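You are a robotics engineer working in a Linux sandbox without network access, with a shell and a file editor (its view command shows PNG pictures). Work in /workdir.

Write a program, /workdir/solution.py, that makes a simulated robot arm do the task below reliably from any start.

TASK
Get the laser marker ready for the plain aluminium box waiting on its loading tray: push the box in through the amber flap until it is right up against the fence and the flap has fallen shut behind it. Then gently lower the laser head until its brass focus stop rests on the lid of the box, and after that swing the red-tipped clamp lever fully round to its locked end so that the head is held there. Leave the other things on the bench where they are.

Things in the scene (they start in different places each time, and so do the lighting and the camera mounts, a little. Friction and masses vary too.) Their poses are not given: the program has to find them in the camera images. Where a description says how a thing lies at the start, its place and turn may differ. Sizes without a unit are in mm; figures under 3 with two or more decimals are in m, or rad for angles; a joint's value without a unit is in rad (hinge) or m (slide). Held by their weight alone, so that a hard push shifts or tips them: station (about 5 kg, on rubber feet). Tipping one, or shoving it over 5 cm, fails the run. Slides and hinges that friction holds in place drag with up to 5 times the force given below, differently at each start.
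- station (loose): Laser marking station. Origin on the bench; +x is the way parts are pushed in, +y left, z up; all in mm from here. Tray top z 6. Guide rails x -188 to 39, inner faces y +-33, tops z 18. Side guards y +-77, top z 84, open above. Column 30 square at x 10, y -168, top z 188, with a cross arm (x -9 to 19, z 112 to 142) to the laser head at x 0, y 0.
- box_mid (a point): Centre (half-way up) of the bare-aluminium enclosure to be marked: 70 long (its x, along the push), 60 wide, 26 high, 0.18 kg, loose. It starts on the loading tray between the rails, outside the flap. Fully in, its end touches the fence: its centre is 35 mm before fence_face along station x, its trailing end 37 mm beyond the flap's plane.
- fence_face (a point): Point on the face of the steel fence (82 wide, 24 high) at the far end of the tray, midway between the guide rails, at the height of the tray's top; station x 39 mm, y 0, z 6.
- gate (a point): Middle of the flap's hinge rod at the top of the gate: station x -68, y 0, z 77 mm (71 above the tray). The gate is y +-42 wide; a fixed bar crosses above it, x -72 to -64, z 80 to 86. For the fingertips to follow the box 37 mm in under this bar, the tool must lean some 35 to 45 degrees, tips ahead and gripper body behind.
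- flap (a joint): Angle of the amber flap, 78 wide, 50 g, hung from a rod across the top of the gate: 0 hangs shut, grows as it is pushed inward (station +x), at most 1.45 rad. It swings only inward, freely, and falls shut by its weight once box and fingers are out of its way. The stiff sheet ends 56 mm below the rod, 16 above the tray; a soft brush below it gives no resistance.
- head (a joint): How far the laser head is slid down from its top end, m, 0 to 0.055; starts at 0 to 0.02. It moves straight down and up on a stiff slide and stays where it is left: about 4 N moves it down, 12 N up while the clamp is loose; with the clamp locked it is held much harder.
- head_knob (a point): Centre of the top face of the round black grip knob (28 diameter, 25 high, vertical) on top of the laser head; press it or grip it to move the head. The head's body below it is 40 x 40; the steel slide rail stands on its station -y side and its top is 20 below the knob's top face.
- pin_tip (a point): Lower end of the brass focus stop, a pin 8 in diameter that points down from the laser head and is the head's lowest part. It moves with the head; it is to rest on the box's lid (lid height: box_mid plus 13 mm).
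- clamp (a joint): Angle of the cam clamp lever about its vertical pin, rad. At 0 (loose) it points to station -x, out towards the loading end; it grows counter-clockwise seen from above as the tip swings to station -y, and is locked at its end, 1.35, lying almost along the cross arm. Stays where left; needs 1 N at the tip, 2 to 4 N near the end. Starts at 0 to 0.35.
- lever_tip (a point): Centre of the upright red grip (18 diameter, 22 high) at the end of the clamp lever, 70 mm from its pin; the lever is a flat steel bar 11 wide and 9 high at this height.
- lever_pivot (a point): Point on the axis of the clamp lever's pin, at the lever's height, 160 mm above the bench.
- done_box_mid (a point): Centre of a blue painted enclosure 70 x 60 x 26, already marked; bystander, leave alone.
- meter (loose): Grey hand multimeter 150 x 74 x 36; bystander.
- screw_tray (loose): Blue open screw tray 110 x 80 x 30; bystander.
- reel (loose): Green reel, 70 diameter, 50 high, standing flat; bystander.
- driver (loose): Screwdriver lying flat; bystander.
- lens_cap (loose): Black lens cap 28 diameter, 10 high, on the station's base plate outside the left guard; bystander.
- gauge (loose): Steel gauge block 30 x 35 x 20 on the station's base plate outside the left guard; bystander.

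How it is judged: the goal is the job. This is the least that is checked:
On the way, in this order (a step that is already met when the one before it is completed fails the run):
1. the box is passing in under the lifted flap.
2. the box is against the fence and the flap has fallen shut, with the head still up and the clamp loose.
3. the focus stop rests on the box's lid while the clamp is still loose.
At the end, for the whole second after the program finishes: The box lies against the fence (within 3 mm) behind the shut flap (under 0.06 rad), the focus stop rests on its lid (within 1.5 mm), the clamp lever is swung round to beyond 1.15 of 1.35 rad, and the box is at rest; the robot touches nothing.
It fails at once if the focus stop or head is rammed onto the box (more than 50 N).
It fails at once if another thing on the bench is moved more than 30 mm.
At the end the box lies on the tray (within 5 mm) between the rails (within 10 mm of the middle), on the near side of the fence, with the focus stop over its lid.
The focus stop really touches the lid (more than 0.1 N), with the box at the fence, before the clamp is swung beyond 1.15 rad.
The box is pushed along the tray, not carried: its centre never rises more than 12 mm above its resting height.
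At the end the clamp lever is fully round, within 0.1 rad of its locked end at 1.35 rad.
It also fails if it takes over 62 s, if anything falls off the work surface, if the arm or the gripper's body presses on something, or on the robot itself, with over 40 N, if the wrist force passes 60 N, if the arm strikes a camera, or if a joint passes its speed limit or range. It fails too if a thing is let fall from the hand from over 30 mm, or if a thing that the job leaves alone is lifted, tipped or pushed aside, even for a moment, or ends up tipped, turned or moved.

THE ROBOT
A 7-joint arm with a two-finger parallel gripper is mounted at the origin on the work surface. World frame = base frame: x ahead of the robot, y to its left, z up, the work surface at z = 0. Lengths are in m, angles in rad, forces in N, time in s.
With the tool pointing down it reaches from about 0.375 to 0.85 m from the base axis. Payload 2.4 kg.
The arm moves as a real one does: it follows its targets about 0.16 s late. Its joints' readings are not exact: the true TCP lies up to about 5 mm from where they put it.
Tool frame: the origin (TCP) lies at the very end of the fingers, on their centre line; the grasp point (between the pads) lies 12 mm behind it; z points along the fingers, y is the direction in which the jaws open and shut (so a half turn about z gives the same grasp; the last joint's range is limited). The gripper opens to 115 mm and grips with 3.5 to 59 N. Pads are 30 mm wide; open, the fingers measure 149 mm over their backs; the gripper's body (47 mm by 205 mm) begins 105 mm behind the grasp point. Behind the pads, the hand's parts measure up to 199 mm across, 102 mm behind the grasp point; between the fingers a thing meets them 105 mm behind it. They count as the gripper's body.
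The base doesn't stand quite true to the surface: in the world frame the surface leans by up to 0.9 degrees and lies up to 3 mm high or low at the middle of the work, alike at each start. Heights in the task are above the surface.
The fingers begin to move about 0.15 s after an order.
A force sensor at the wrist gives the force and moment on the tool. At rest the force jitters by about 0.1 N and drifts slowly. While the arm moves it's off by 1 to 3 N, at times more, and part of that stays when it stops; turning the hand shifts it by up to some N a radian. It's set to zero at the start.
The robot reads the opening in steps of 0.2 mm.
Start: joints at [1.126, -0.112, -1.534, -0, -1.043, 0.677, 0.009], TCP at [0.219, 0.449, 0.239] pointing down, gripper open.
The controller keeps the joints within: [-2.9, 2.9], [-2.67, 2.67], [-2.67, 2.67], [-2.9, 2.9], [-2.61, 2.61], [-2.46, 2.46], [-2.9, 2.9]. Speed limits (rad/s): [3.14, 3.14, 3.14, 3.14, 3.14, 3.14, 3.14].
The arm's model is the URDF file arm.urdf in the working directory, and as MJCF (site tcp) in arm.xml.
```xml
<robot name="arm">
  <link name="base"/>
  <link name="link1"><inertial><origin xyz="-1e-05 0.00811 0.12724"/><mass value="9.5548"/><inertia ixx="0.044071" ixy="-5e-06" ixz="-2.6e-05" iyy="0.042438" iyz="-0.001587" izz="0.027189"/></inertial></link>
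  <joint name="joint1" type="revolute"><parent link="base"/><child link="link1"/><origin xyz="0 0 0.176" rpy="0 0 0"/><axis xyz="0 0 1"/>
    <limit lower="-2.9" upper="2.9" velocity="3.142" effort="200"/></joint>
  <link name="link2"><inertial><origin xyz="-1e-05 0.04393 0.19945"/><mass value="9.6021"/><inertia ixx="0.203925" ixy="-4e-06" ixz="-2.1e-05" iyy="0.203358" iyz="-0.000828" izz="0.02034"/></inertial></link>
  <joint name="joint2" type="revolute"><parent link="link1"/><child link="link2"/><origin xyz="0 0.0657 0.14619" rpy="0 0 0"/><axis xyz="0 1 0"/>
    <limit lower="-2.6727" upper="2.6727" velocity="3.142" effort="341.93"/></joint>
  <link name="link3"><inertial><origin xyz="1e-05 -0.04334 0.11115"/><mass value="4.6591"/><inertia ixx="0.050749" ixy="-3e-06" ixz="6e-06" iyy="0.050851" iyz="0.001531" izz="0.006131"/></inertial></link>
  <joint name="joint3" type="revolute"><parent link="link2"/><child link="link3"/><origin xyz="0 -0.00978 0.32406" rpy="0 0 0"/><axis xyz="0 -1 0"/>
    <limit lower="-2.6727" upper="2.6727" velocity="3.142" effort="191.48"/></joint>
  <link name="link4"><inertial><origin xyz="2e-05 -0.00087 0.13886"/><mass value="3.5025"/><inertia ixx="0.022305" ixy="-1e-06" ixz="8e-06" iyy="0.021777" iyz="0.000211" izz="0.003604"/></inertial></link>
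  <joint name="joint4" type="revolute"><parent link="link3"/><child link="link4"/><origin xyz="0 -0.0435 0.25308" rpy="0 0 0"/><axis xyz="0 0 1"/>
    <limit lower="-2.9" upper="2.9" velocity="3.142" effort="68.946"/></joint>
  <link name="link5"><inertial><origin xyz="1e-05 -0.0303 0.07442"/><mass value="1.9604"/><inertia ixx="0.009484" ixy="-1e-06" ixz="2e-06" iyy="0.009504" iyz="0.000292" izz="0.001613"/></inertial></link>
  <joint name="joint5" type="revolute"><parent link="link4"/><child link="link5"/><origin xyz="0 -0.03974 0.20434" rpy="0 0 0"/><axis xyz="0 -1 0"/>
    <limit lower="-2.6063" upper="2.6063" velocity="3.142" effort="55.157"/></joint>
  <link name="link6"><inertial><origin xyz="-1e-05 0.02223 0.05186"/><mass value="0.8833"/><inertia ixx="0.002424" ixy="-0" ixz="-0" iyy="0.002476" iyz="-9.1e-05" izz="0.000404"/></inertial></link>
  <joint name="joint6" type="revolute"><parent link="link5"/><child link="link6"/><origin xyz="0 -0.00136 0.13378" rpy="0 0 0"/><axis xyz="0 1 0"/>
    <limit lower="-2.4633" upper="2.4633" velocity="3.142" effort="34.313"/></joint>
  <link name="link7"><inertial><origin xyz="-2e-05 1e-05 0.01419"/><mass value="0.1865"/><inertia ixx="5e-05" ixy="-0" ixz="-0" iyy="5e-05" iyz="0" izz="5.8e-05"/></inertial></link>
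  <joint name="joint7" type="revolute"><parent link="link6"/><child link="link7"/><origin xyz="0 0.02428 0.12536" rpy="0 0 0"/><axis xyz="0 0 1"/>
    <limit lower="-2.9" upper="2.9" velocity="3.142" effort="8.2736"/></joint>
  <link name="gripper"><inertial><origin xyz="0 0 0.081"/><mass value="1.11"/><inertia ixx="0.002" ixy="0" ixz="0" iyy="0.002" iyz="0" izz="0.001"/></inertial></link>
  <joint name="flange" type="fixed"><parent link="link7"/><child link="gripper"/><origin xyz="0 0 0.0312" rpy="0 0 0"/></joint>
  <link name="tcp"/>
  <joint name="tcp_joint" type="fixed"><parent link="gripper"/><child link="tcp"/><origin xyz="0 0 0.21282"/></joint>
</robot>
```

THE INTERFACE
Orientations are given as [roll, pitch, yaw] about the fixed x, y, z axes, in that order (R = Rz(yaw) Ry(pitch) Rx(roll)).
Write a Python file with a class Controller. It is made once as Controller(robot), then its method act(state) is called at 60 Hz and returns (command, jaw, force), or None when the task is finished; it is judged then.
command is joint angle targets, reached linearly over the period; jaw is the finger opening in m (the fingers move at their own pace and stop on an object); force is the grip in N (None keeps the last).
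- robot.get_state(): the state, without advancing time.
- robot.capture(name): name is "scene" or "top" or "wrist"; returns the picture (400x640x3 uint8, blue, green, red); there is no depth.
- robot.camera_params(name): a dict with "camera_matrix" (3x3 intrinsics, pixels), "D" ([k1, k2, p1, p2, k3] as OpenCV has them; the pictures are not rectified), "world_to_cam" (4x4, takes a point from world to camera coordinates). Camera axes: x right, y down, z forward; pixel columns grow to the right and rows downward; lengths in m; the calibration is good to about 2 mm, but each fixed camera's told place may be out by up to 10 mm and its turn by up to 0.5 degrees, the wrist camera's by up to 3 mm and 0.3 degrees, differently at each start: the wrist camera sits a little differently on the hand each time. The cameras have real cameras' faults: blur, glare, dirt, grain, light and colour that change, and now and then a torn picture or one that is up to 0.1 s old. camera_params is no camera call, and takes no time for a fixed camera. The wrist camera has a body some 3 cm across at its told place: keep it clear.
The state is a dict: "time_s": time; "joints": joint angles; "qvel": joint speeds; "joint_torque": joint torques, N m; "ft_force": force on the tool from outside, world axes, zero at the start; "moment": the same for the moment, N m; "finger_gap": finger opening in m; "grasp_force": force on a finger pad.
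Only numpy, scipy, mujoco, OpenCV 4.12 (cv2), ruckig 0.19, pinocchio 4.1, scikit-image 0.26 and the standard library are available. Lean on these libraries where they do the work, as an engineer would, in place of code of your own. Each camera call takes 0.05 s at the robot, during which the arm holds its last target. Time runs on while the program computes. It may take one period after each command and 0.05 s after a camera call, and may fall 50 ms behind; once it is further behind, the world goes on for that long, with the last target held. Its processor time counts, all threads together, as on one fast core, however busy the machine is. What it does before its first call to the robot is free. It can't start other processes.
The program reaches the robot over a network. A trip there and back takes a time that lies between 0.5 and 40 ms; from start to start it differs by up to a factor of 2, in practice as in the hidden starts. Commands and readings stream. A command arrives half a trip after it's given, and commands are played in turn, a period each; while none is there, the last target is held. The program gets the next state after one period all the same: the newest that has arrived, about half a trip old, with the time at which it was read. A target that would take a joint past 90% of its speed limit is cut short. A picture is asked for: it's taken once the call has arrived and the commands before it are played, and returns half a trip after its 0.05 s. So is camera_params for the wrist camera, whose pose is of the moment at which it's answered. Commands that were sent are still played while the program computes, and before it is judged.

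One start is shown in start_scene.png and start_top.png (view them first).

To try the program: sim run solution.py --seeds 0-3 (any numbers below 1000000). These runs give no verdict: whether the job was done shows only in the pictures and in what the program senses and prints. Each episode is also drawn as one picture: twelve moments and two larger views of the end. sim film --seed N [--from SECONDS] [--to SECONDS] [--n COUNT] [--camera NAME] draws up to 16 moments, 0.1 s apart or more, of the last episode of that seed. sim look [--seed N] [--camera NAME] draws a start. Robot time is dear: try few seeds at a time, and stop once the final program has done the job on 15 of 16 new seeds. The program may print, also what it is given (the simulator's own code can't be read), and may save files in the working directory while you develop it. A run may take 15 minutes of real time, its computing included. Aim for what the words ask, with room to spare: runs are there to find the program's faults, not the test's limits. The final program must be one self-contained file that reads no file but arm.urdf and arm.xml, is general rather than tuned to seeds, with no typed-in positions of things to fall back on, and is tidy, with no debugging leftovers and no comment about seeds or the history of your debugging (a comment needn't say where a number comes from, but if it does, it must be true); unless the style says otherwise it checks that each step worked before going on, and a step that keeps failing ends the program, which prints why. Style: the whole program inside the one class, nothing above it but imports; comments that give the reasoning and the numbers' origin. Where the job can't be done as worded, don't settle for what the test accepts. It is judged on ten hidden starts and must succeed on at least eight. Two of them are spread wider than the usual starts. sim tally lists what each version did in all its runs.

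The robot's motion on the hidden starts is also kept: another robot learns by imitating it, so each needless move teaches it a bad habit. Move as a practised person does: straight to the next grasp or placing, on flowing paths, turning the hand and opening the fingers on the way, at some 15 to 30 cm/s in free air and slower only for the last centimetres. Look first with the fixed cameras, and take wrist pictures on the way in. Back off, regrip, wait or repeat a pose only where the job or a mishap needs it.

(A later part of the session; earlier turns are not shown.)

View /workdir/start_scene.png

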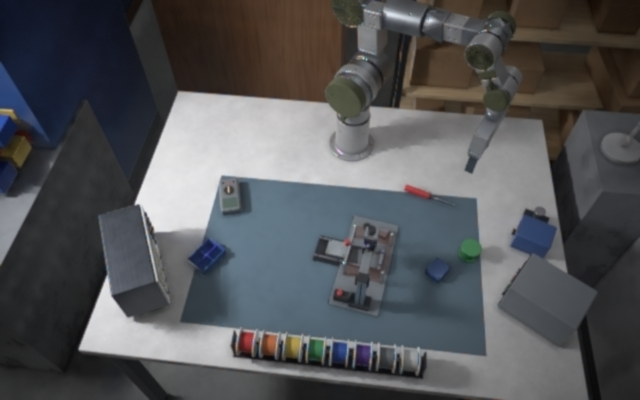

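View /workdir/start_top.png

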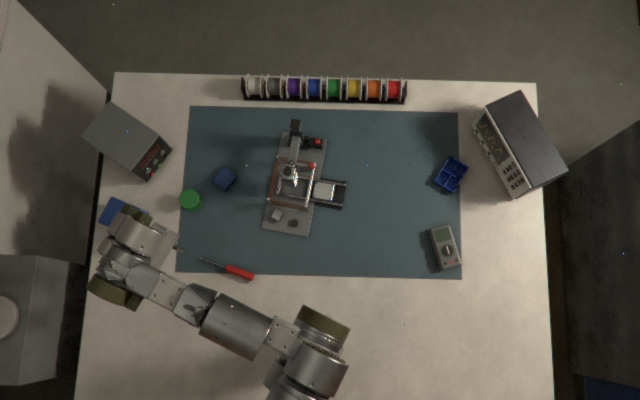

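View /workdir/pics/film_2_0.png

```bash
cd /workdir; sim film --seed 0 --camera foo; python -c "
import pickle,cv2
o=pickle.load(open('data/survey0.pkl','rb'))
for i in range(10): cv2.imwrite(f'pics/s{i}.png',cv2.resize(o[i]['im'][0],None,fx=3,fy=3,interpolation=cv2.INTER_CUBIC))"
```

View /workdir/pics/s3.png

View /workdir/pics/s1.png

View /workdir/pics/s5.png

View /workdir/pics/s2.png

View /workdir/pics/s0.png

View /workdir/pics/s6.png

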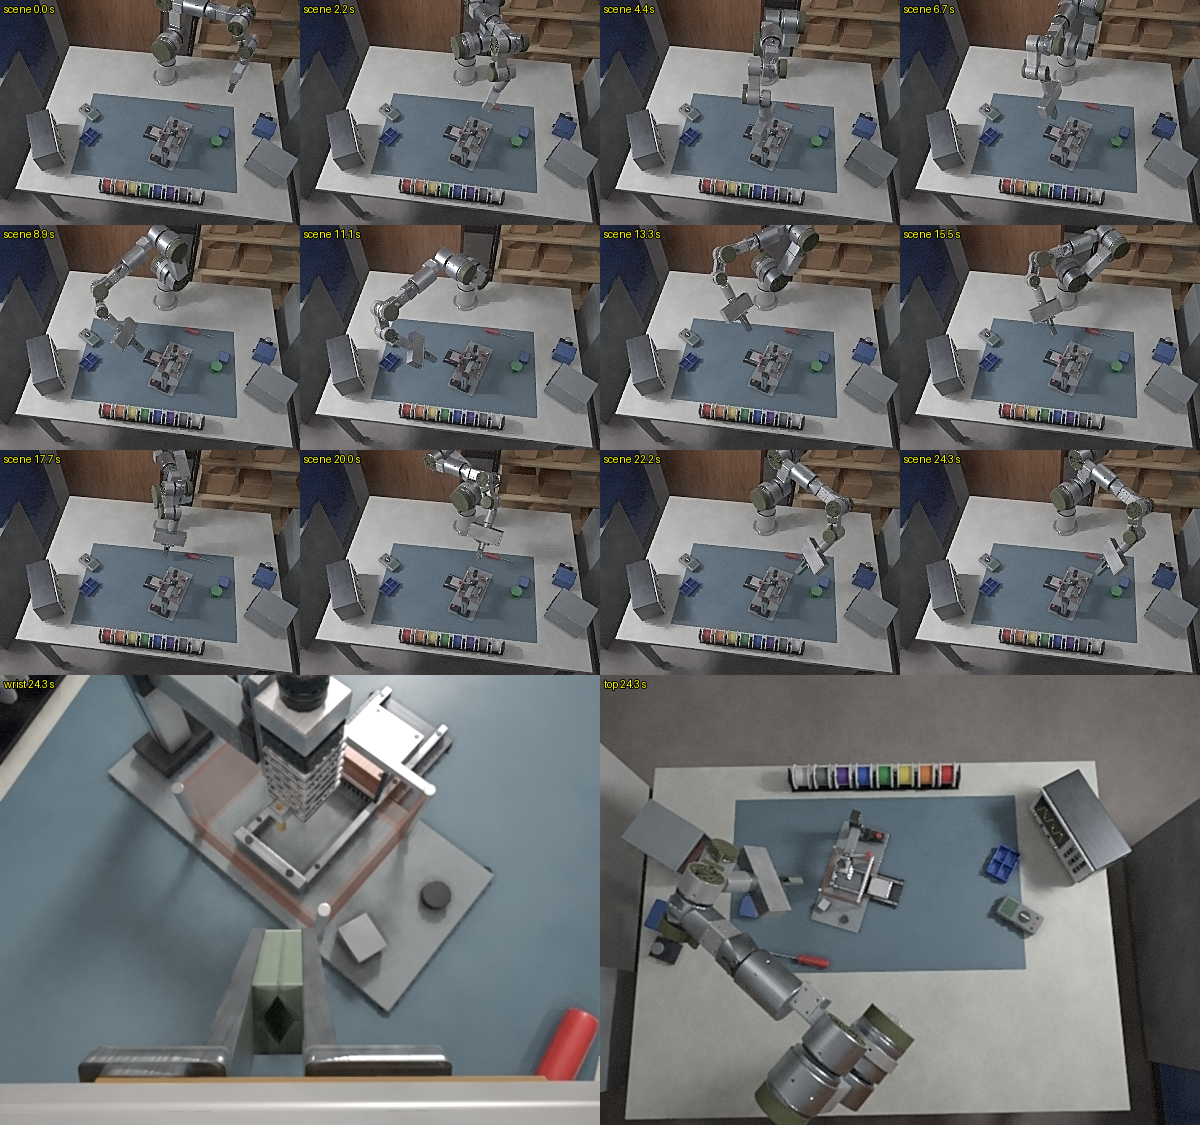

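```text
refused: cameras: scene, top, wrist
```

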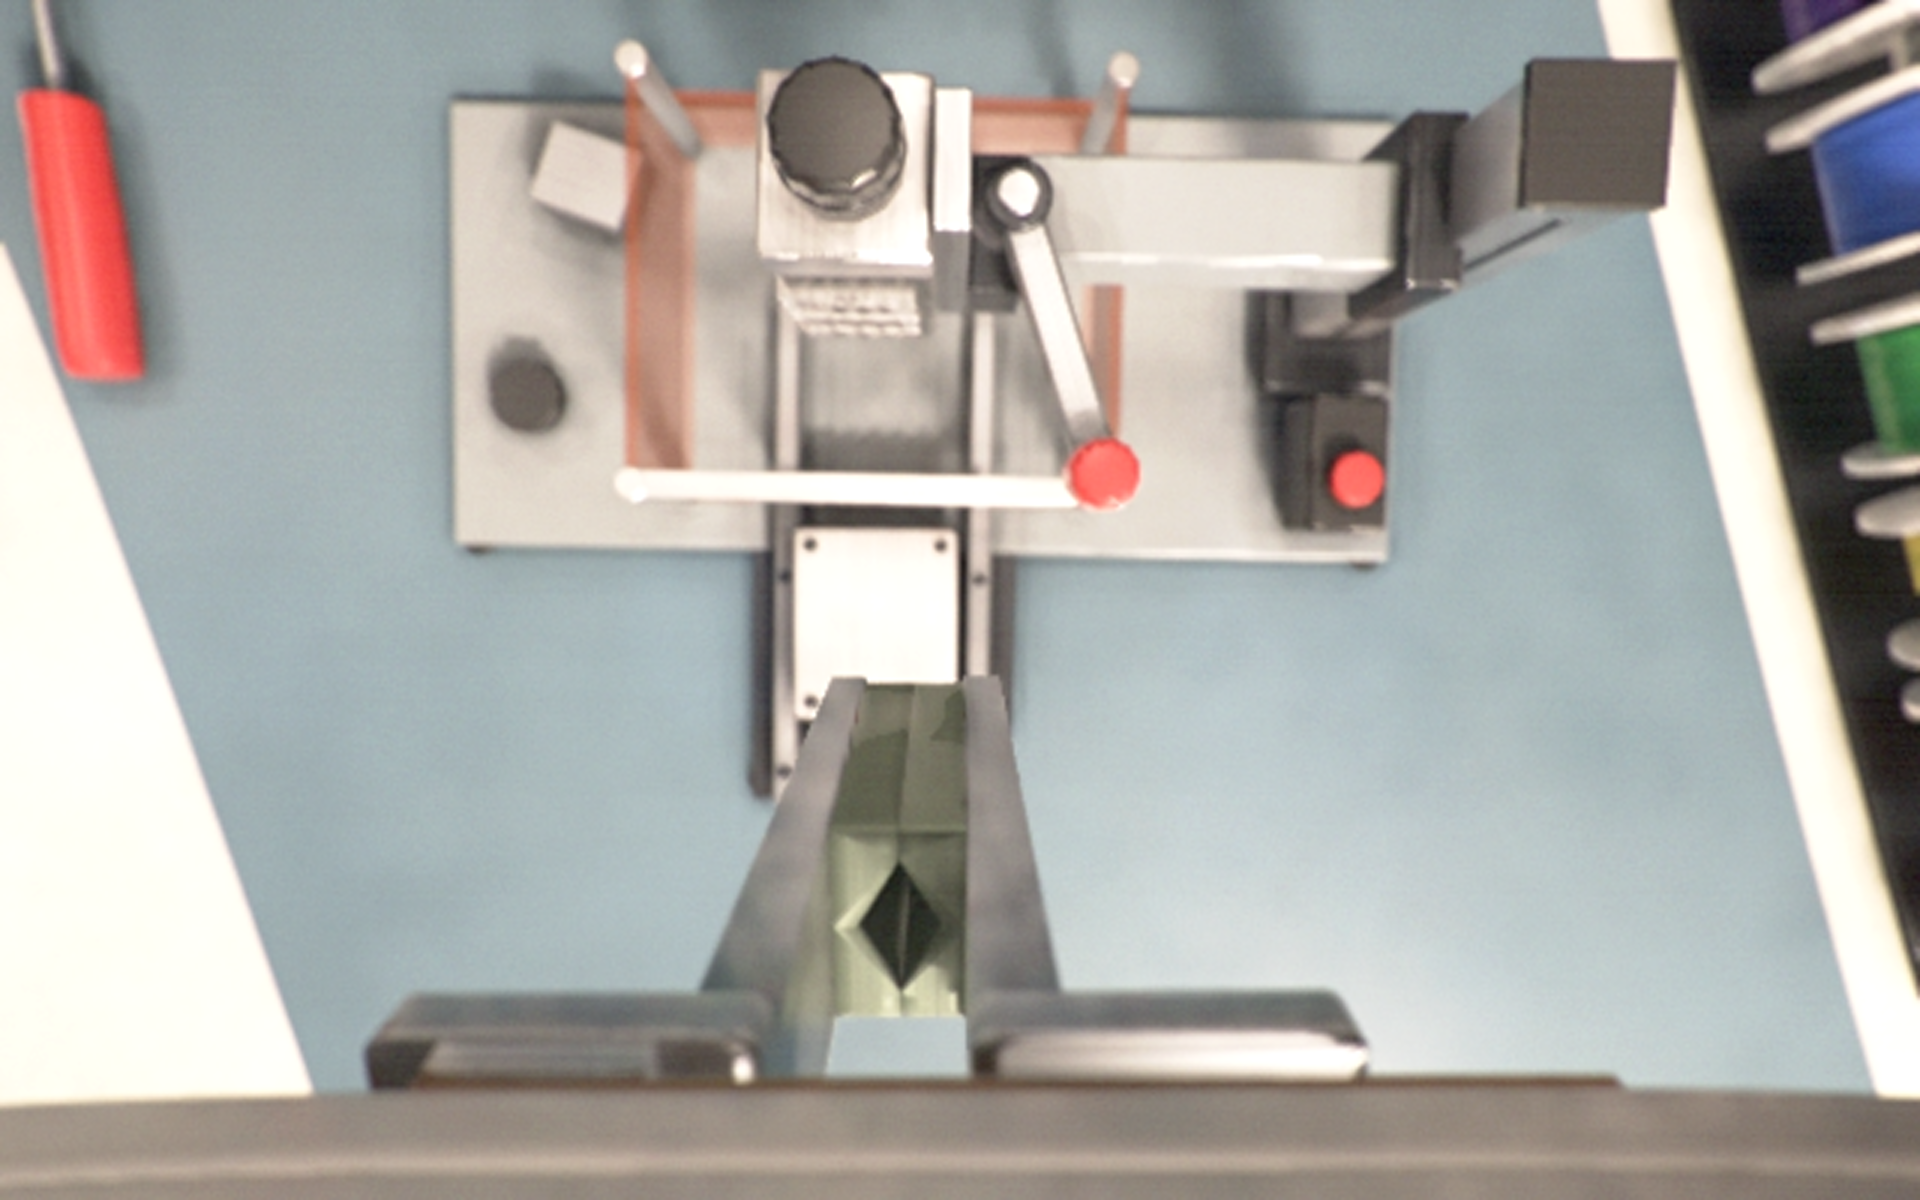

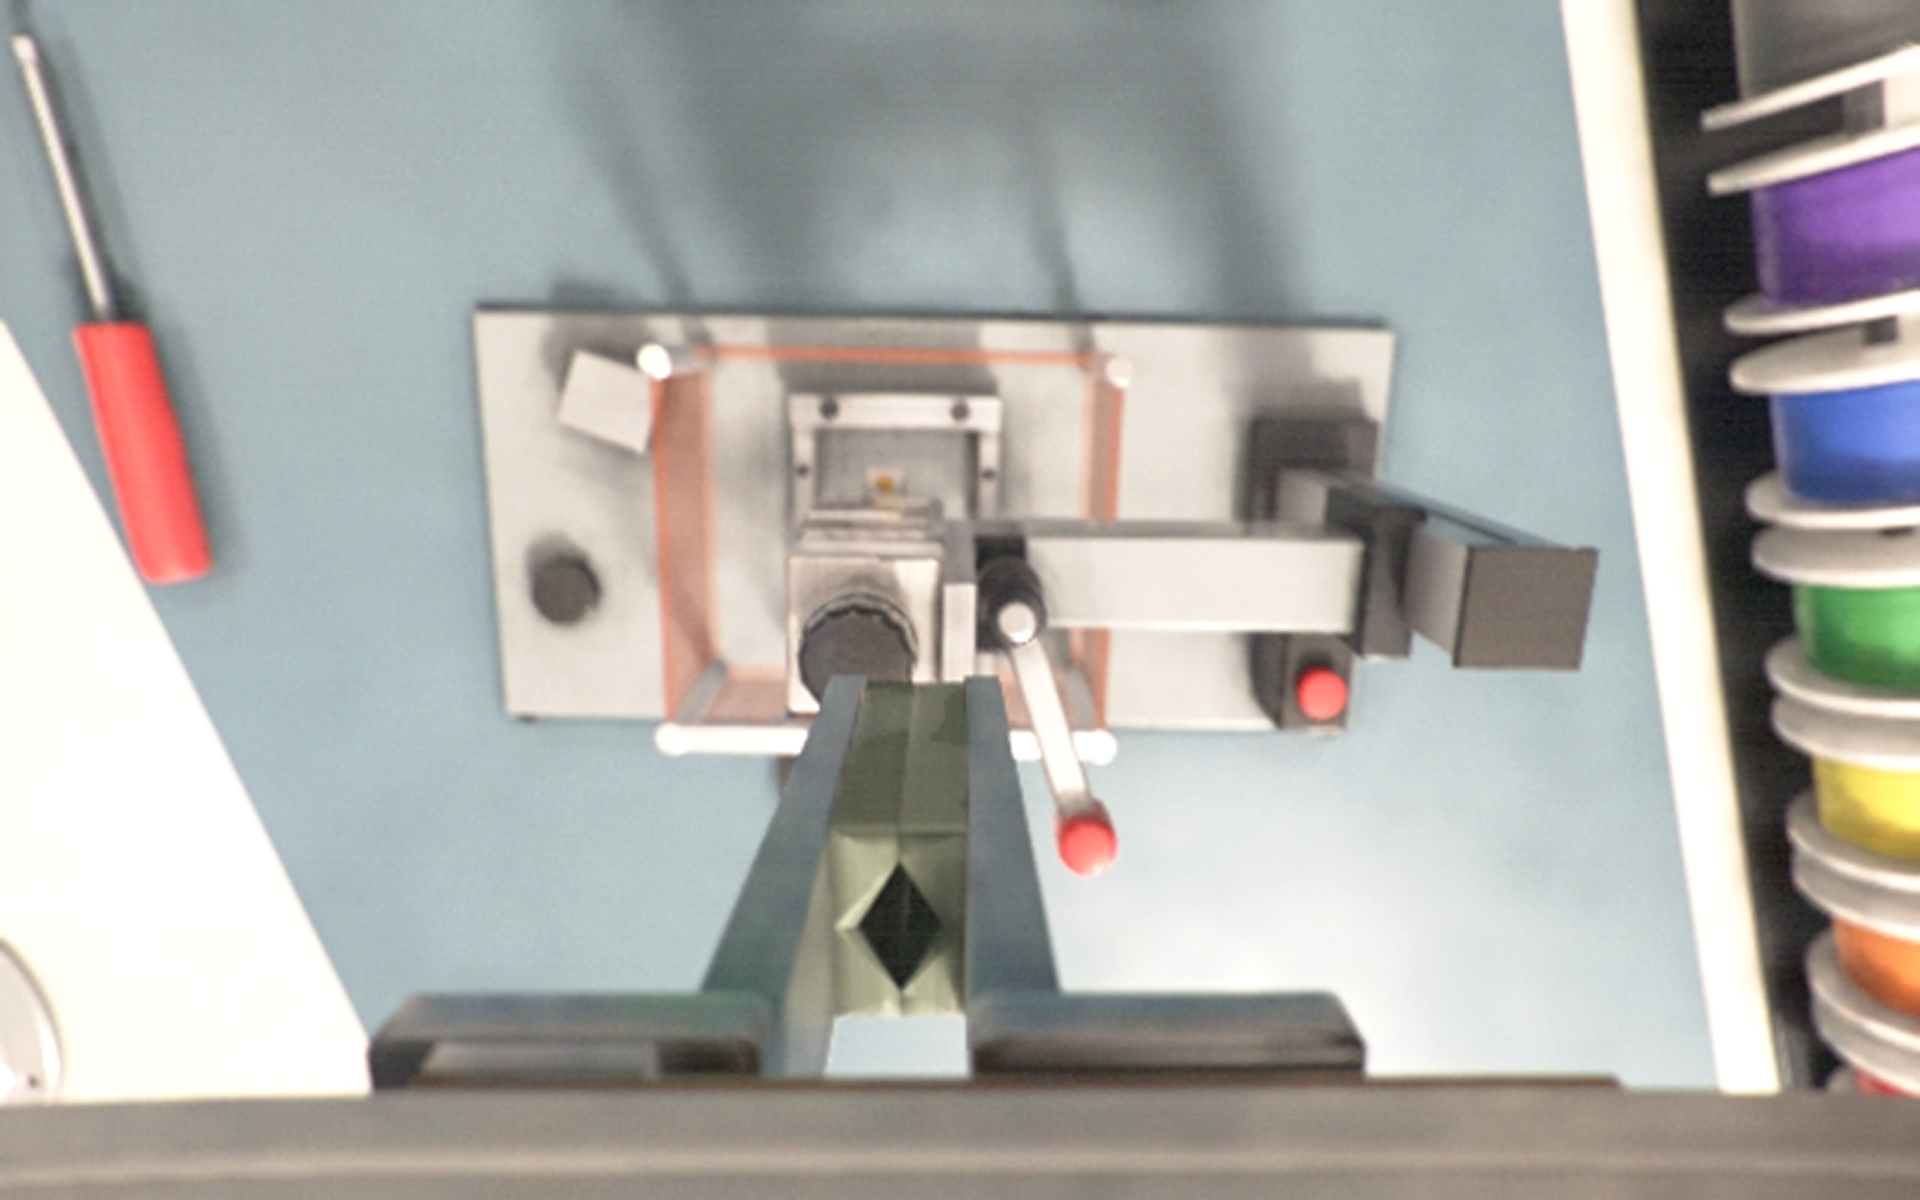

